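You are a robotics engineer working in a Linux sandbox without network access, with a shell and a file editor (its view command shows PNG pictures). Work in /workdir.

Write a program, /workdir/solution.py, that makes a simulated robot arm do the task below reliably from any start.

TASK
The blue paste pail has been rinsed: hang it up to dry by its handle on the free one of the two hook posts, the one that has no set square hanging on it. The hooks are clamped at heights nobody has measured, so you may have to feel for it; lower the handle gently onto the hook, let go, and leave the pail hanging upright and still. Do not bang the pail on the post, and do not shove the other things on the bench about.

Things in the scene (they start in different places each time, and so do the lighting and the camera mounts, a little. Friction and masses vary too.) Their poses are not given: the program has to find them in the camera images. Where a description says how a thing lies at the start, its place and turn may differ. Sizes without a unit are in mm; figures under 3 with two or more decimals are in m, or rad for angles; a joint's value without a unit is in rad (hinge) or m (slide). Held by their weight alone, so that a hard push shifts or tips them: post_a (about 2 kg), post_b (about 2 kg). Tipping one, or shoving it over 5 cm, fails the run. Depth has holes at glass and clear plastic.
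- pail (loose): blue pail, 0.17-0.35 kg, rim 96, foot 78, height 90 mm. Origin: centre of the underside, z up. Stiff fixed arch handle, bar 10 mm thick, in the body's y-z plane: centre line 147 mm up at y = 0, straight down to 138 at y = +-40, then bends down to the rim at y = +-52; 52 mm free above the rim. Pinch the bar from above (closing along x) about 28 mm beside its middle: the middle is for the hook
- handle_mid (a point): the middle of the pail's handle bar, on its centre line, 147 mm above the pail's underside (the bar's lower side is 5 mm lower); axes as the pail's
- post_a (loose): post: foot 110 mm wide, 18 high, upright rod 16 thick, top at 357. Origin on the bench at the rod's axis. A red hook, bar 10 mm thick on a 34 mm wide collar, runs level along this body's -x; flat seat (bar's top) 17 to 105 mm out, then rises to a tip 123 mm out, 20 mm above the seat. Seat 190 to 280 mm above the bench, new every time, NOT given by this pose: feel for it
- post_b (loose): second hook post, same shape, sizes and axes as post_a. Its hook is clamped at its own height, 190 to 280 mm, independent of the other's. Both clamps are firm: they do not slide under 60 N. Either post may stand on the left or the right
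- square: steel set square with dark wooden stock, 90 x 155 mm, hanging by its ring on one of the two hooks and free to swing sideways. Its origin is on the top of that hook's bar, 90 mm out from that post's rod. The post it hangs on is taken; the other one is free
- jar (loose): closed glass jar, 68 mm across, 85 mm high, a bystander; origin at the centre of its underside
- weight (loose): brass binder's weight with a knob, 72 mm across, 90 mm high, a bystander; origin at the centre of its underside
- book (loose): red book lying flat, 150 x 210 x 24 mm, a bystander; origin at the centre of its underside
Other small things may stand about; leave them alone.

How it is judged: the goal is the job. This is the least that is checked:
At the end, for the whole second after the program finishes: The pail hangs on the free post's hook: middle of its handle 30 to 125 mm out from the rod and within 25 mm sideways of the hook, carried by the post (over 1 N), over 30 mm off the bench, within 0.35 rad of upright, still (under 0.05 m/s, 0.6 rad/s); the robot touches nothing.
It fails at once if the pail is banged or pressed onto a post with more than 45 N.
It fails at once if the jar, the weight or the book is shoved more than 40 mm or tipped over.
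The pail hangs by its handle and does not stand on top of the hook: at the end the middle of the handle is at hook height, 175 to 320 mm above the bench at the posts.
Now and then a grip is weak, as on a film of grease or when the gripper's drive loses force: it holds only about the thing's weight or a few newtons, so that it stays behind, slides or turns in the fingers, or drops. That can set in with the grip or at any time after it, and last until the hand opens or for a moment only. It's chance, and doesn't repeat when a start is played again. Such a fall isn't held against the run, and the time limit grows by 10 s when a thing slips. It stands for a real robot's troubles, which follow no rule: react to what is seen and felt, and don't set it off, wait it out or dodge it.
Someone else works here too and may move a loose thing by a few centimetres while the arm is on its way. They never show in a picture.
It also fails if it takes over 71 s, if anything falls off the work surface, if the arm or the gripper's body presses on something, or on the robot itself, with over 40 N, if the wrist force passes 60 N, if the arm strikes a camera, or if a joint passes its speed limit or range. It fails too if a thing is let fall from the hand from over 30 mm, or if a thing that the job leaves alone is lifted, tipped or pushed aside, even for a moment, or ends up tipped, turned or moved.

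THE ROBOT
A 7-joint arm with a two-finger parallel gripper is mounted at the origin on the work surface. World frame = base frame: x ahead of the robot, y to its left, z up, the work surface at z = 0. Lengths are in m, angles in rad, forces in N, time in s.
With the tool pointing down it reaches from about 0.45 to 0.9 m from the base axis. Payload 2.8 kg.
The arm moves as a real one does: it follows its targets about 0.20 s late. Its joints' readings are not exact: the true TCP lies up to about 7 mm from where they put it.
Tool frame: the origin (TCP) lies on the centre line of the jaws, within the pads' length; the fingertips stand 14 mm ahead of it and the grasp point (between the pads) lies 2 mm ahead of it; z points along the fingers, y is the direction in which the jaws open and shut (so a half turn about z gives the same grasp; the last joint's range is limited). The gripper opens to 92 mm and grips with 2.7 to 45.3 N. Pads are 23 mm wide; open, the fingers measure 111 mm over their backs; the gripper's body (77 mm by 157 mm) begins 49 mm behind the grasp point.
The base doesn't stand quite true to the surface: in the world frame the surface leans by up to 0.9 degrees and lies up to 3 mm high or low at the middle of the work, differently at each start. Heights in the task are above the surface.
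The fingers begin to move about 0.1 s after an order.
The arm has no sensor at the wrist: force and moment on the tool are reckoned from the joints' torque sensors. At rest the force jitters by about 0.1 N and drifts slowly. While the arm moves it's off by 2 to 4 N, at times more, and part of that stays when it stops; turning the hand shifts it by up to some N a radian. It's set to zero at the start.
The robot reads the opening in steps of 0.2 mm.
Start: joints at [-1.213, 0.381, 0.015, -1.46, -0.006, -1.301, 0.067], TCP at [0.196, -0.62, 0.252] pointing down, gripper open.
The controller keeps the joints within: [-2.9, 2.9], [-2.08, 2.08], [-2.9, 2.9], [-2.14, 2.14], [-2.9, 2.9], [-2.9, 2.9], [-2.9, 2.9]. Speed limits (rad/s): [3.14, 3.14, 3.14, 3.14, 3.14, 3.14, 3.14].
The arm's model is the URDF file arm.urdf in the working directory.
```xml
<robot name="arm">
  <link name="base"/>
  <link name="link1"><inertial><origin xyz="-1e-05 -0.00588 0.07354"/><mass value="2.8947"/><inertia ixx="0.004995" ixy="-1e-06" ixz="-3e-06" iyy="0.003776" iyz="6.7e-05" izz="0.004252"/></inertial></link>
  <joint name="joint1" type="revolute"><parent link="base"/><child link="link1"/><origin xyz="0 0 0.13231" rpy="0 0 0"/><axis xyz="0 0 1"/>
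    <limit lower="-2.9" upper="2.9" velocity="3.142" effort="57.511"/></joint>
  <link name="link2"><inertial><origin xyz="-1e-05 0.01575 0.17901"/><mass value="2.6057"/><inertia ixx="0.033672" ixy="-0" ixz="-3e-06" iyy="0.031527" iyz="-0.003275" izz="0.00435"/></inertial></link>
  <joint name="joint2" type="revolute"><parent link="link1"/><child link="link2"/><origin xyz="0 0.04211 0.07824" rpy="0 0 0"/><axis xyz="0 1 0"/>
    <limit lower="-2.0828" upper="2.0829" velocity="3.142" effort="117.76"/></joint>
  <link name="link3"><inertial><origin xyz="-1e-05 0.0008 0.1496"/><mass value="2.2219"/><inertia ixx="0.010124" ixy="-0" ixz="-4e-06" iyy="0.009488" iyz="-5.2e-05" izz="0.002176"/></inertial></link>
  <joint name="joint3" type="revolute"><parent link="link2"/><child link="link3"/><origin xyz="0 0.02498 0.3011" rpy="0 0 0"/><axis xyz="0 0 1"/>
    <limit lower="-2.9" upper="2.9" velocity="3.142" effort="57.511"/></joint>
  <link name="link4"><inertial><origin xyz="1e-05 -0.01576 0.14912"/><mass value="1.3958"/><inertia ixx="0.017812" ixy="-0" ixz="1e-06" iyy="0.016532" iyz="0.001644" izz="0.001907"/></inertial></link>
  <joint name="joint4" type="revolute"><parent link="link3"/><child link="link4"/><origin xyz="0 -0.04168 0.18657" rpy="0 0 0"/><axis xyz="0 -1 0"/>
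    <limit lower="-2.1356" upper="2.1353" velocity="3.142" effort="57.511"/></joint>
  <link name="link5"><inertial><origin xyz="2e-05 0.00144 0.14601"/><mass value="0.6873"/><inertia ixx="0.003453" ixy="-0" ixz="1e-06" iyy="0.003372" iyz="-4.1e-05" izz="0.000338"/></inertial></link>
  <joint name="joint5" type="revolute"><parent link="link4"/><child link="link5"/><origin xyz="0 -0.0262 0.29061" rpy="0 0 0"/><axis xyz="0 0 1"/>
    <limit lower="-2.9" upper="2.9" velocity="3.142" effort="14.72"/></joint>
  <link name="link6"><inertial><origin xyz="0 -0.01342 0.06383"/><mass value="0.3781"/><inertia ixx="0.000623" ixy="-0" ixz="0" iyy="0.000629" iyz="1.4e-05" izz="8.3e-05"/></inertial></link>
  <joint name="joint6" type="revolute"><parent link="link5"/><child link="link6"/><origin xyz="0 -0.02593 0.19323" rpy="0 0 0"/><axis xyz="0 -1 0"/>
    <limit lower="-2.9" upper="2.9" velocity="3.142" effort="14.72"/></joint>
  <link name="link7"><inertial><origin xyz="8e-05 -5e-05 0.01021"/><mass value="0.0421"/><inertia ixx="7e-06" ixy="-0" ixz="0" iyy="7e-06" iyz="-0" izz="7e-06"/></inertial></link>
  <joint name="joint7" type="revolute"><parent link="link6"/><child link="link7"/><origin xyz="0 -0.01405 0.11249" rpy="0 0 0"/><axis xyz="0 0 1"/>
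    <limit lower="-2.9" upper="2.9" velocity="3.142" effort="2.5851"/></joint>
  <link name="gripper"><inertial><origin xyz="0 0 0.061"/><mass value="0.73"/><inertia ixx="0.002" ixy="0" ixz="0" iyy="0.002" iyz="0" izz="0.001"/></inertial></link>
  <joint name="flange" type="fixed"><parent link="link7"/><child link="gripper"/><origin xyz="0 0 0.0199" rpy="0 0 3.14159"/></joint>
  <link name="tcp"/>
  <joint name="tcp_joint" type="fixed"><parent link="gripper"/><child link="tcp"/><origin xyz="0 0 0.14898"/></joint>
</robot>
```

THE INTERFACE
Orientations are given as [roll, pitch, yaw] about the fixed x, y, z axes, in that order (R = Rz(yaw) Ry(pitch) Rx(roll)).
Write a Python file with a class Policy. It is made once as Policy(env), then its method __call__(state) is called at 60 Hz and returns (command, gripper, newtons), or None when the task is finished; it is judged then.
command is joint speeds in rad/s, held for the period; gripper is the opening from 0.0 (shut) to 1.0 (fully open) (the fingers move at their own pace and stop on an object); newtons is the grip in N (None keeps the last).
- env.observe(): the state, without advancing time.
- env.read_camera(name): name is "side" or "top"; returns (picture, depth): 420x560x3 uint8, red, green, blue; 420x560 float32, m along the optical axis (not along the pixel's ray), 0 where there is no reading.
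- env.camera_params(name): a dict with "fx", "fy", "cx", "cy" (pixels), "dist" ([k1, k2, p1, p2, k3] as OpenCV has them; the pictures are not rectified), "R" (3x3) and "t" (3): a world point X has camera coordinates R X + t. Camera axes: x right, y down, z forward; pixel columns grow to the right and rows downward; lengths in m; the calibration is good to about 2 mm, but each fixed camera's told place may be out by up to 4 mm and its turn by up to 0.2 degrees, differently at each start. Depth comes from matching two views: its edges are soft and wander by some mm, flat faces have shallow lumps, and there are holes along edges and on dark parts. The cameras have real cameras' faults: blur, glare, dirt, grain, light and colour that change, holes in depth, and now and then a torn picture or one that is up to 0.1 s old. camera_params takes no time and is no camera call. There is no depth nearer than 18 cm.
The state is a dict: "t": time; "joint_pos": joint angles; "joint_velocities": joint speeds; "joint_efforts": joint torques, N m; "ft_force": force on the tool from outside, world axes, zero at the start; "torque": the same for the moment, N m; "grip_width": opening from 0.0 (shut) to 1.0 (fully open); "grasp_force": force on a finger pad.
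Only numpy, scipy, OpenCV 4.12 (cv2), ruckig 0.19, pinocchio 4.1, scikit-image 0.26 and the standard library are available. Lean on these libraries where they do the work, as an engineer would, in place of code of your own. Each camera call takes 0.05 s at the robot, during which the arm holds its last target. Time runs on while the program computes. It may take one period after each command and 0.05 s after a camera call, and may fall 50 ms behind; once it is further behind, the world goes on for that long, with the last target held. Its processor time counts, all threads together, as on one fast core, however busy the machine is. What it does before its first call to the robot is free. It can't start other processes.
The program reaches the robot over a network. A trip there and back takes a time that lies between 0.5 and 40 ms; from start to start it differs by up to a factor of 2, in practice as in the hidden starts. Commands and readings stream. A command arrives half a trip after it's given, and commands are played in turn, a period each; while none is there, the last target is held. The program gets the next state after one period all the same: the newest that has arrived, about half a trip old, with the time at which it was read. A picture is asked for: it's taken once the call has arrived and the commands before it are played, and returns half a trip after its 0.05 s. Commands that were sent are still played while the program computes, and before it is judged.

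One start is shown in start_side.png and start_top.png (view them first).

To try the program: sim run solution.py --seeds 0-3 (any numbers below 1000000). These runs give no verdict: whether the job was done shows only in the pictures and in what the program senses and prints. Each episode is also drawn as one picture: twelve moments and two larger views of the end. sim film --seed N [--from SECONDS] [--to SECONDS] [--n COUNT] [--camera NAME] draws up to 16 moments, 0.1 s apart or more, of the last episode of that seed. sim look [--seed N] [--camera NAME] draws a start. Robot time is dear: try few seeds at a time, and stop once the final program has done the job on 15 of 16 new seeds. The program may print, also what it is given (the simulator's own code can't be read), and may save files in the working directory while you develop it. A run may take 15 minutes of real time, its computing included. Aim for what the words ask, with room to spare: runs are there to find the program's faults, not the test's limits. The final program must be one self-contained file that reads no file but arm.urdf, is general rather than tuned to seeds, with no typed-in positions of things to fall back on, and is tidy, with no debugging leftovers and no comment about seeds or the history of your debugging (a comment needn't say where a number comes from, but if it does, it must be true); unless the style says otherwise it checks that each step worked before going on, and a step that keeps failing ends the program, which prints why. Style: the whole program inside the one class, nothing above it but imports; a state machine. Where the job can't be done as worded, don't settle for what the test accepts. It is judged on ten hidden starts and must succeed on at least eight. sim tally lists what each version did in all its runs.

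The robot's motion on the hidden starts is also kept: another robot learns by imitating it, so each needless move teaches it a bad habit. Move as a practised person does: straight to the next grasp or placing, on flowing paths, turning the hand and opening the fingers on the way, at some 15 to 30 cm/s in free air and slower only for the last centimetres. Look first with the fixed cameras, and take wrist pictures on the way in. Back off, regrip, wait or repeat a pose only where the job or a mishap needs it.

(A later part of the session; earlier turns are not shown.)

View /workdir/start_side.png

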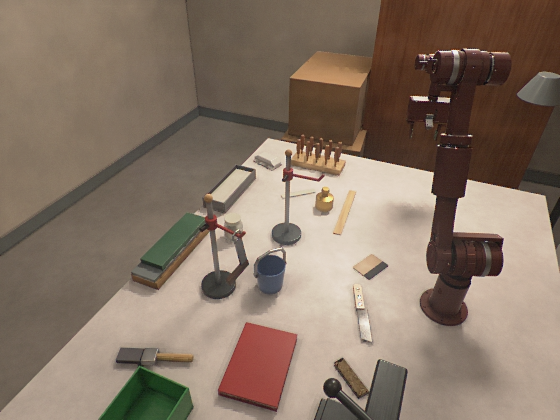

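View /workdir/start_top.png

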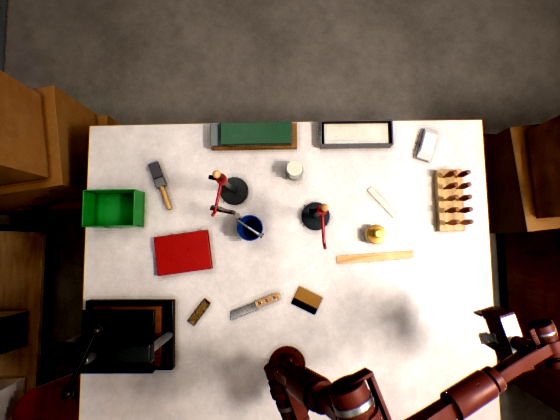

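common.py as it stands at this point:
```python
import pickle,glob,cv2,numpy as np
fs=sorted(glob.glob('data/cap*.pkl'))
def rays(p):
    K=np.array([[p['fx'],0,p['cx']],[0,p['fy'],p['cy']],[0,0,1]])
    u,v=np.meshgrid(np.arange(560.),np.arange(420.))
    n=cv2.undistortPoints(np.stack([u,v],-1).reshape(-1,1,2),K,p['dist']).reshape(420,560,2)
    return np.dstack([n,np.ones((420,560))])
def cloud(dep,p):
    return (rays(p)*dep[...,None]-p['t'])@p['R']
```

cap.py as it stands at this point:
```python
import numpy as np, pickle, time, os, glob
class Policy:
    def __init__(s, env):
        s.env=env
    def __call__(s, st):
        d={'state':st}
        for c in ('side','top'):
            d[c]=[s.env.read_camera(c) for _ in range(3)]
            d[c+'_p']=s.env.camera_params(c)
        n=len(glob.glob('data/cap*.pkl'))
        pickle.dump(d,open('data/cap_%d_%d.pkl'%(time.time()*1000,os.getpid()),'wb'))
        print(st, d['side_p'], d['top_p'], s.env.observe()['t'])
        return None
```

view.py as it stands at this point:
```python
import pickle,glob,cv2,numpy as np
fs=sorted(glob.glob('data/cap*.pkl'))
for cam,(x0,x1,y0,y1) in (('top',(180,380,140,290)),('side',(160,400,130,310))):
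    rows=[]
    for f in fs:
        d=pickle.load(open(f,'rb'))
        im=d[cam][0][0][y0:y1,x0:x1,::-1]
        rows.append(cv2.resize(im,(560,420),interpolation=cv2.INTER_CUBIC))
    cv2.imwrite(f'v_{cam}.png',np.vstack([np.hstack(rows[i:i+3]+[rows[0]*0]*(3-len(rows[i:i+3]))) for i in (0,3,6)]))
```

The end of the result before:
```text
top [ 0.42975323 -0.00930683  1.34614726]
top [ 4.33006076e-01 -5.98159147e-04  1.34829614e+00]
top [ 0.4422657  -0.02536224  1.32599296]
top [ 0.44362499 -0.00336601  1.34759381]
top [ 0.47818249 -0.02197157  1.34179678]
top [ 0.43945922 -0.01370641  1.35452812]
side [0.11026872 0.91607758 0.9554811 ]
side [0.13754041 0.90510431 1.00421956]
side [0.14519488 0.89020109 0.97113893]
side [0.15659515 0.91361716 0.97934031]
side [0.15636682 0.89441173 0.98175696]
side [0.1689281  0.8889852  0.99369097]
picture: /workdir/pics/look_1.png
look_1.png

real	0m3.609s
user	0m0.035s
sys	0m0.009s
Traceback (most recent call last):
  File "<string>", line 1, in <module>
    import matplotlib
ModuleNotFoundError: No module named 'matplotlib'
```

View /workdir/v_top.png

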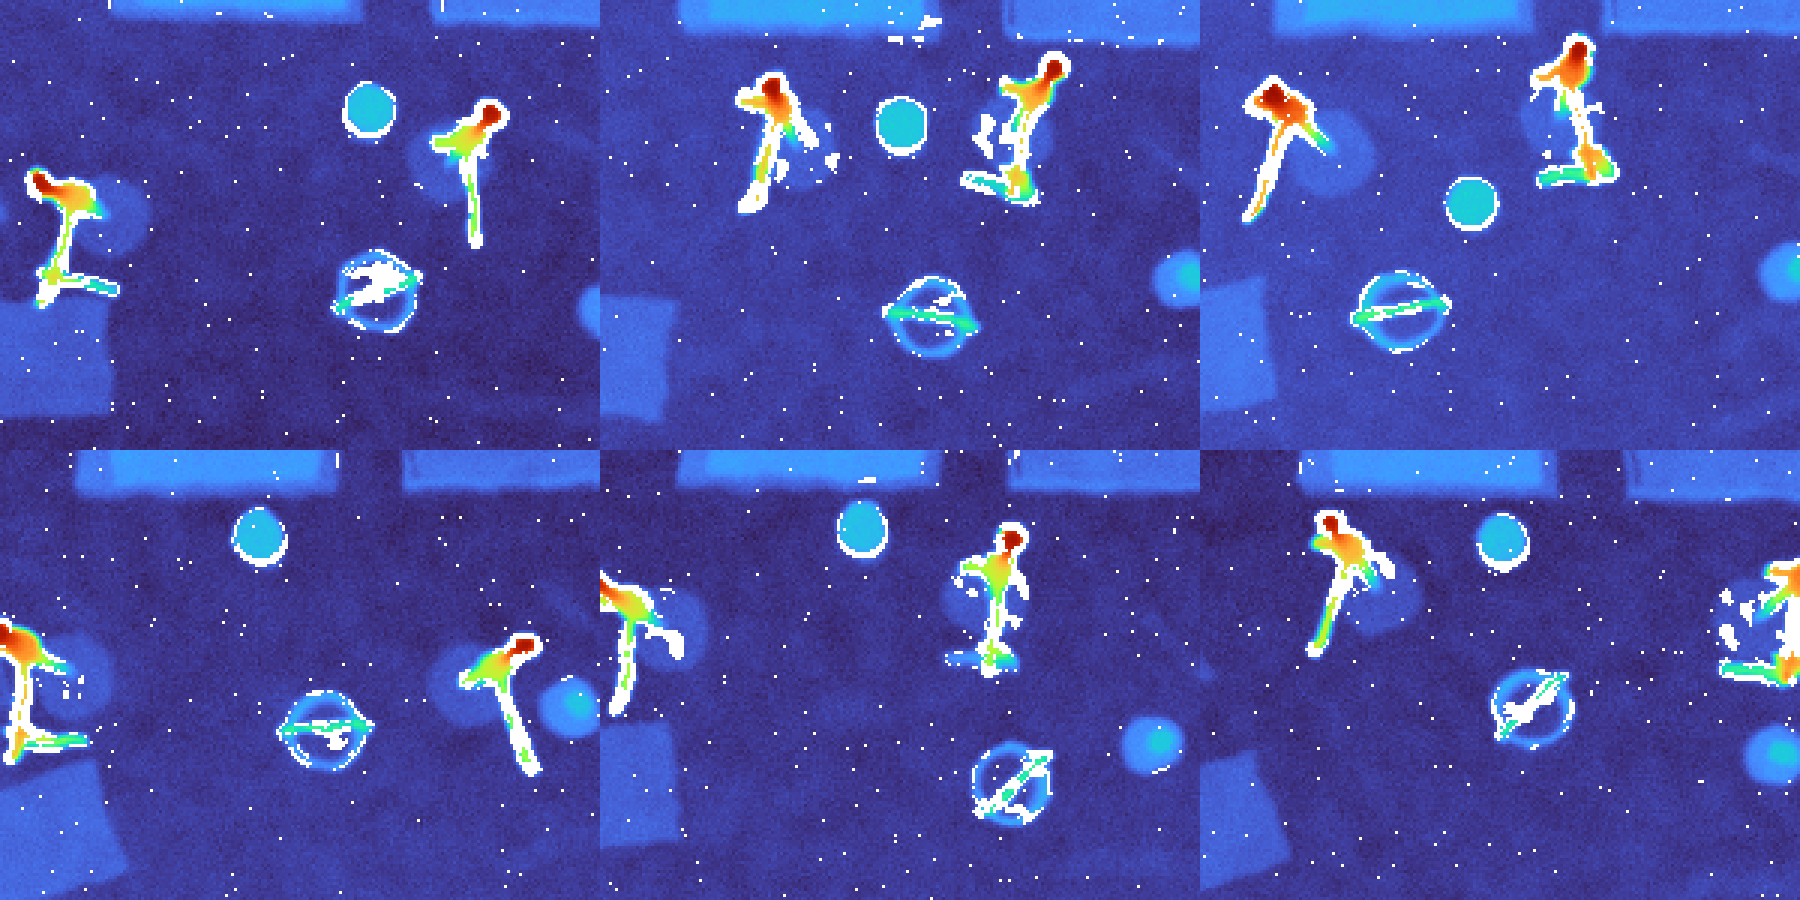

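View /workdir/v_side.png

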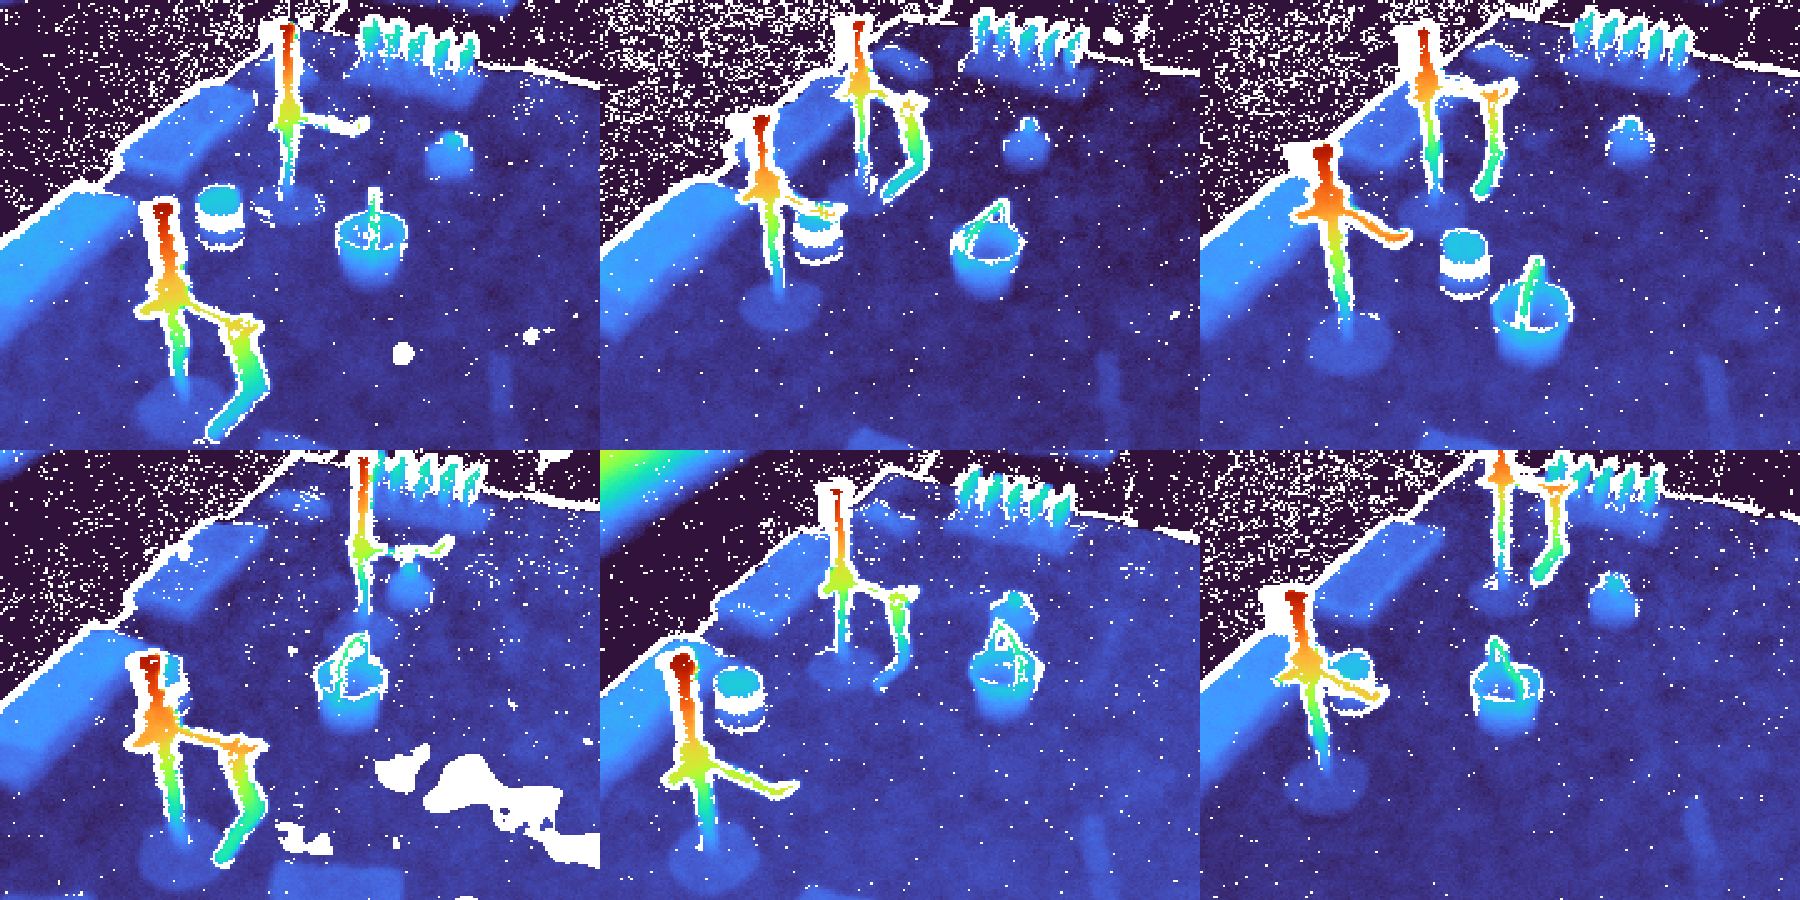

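```bash
cd /workdir; sim look --camera foo; cat > view3.py <<'E'
from common import *
d=pickle.load(open(fs[2],'rb'))
def av(c): return np.mean([x[0] for x in d[c]],0).astype(np.uint8)[...,::-1]
z=lambda im,x,y:cv2.resize(im[y:y+100,x:x+100],(800,800),interpolation=cv2.INTER_CUBIC)
s,t=av('side'),av('top')
cv2.imwrite('v.png',np.vstack([np.hstack([z(s,190,190),z(s,380,60)]),np.hstack([z(t,185,160),z(t,460,290)])]))
for f in fs:
    d=pickle.load(open(f,'rb'))
    for c in ('top','side'):
        P=cloud(d[c][0][1],d[c+'_p']).reshape(-1,3)
        P=P[(P[:,0]>.3)&(P[:,0]<.8)&(abs(P[:,1])<.4)&(abs(P[:,2])<.02)]
        A=np.c_[P[:,0]-.6,P[:,1],np.ones(len(P))];k=np.ones(len(P),bool)
        for i in range(5):
            w=np.linalg.lstsq(A[k],P[k,2],rcond=None)[0];r=P[:,2]-A@w;k=abs(r)<2.5*r[k].std()
        print(c,np.round(w*1000,1),round(r[k].std()*1000,1),end=' | ')
    print()
E
python view3.py
```

View /workdir/v.png

```text
top [14.   1.4  0.1] 3.3 | side [15.3  0.2  2. ] 3.1 | 
top [4.9 9.4 4.7] 3.2 | side [ 6.7 11.3 -3.2] 3.1 | 
top [-1.2  9.8  8.8] 3.0 | side [-2.7  8.9  0.2] 3.0 | 
top [-14.7   3.6   0.7] 3.2 | side [-14.5  -1.1   0.6] 3.2 | 
top [-11.1  -1.1   0.2] 3.2 | side [-7.8  3.1  6. ] 3.1 | 
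top [-10.4  -3.2  -0.5] 3.2 | side [-11.9  -3.1  -1. ] 3.0 | 
top [ 8.6 11.1 -4.1] 3.2 | side [8.7 9.8 2.6] 2.9 | 
top [-1.1 13.6 -7.7] 3.2 | side [ 0.7 13.6 -3.5] 3.1 | 
refused: cameras: side, top
```

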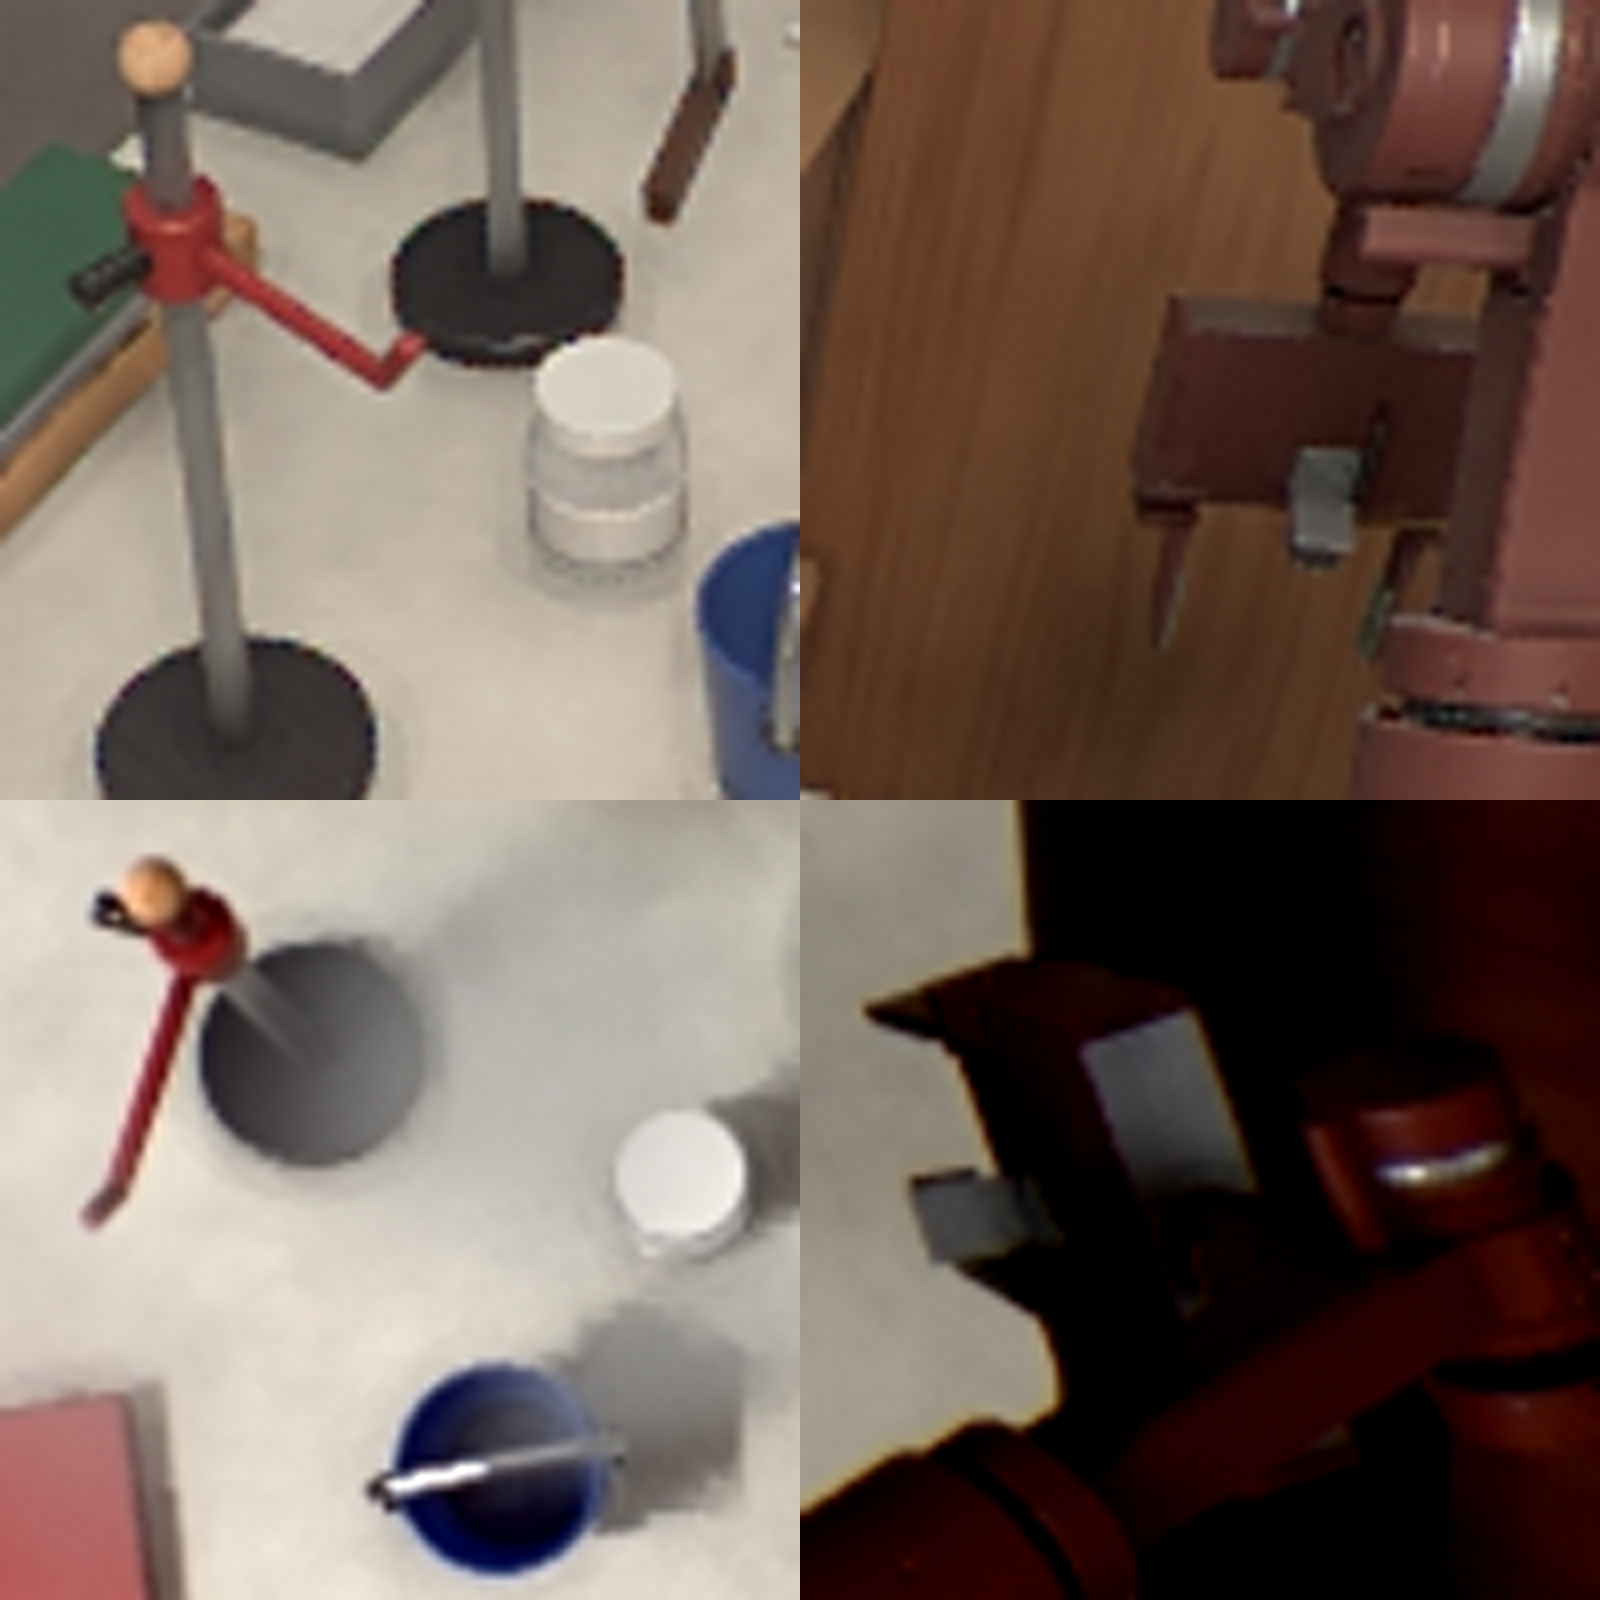

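```bash
cd /workdir; cat > grip.py <<'E'
from common import *
import pinocchio as pin
m=pin.buildModelFromUrdf('arm.urdf');D=m.createData();fid=m.getFrameId('tcp')
im=np.zeros((700,1400,3),np.uint8)
for f in fs:
    d=pickle.load(open(f,'rb'));q=d['state']['joint_pos']
    pin.framesForwardKinematics(m,D,q);T=D.oMf[fid]
    for c,col in (('top',(0,255,0)),('side',(0,128,255))):
        P=cloud(d[c][0][1],d[c+'_p']).reshape(-1,3)
        L=(P-T.translation)@T.rotation
        L=L[(abs(L[:,:2])<.15).all(1)&(L[:,2]>-.3)&(L[:,2]<.04)]
        for k in (0,1):
            im[(L[:,2]*2000+610).astype(int),(L[:,k]*2000+350+700*k).astype(int)]=col
for k in (0,1):
    for g in range(-150,151,50): cv2.line(im,(350+700*k+2*g,0),(350+700*k+2*g,700),(70,70,70))
for g in range(-300,40,50): cv2.line(im,(0,610+2*g),(1400,610+2*g),(70,70,70))
cv2.imwrite('v.png',cv2.dilate(im,np.ones((2,2))));print(T)
for f in fs:
    d=pickle.load(open(f,'rb'));c='side'
    I=d[c][0][0].astype(float);P=cloud(d[c][0][1],d[c+'_p'])
    k=(I[...,2]>1.15*I[...,0])&(I[...,2]>1.15*I[...,1])&(P[...,2]>.02)&(P[...,2]<.1)&(P[...,0]>.3)&(abs(P[...,1])<.3)
    print(k.sum(),np.median(P[k],0))
E
python grip.py
```

View /workdir/v.png

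```text
  R =
    0.304889    -0.952387  0.000692491
   -0.952387    -0.304889   0.00120649
-0.000937915  -0.00102737    -0.999999
  p =  0.199105 -0.619582  0.250533

460 [ 0.47120439 -0.05780555  0.06445245]
540 [ 0.46357038 -0.02332211  0.05452998]
708 [0.46813424 0.11096976 0.06347678]
538 [ 0.50390392 -0.00733976  0.06428396]
218 [ 0.47390503 -0.1469644   0.07210896]
119 [ 0.57943427 -0.04283621  0.06842783]
160 [ 0.46869256 -0.16741086  0.06132839]
525 [ 0.4149702  -0.0882395   0.05832328]
```

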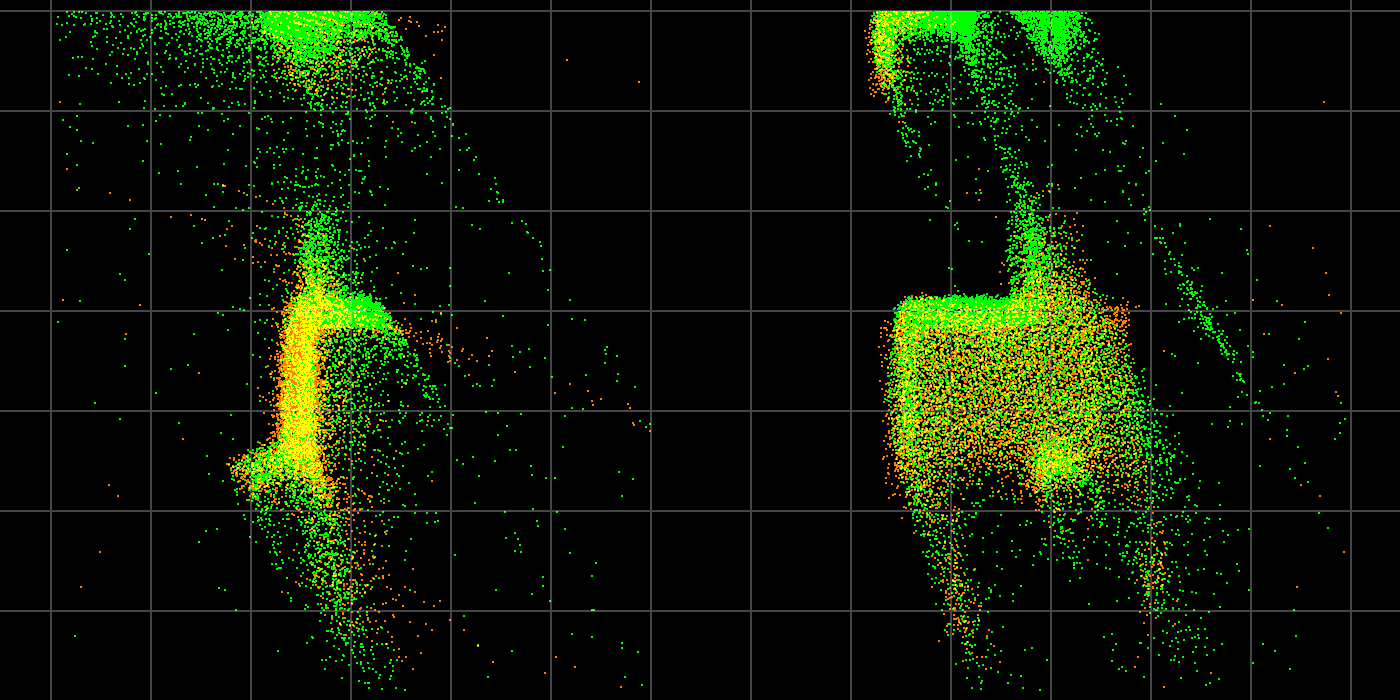

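```bash
cd /workdir; sed -i 's/range(3)/range(2)/; /print(st/d' cap.py; sim run cap.py --seeds 8-23 | tail -1; cat > view.py <<'E'
import pickle,glob,cv2,numpy as np
fs=sorted(glob.glob('data/cap*.pkl'))[8:]
for cam,(x0,x1,y0,y1) in (('top',(165,405,130,310)),('side',(150,400,120,340))):
    rows=[]
    for f in fs:
        d=pickle.load(open(f,'rb'))
        im=d[cam][0][0][y0:y1,x0:x1,::-1]
        rows.append(cv2.resize(im,(480,360),interpolation=cv2.INTER_CUBIC))
    cv2.imwrite(f'v_{cam}.png',np.vstack([np.hstack(rows[i:i+4]) for i in (0,4,8,12)]))
E
python view.py
```

View /workdir/v_top.png

View /workdir/v_side.png

```text
16 run
```

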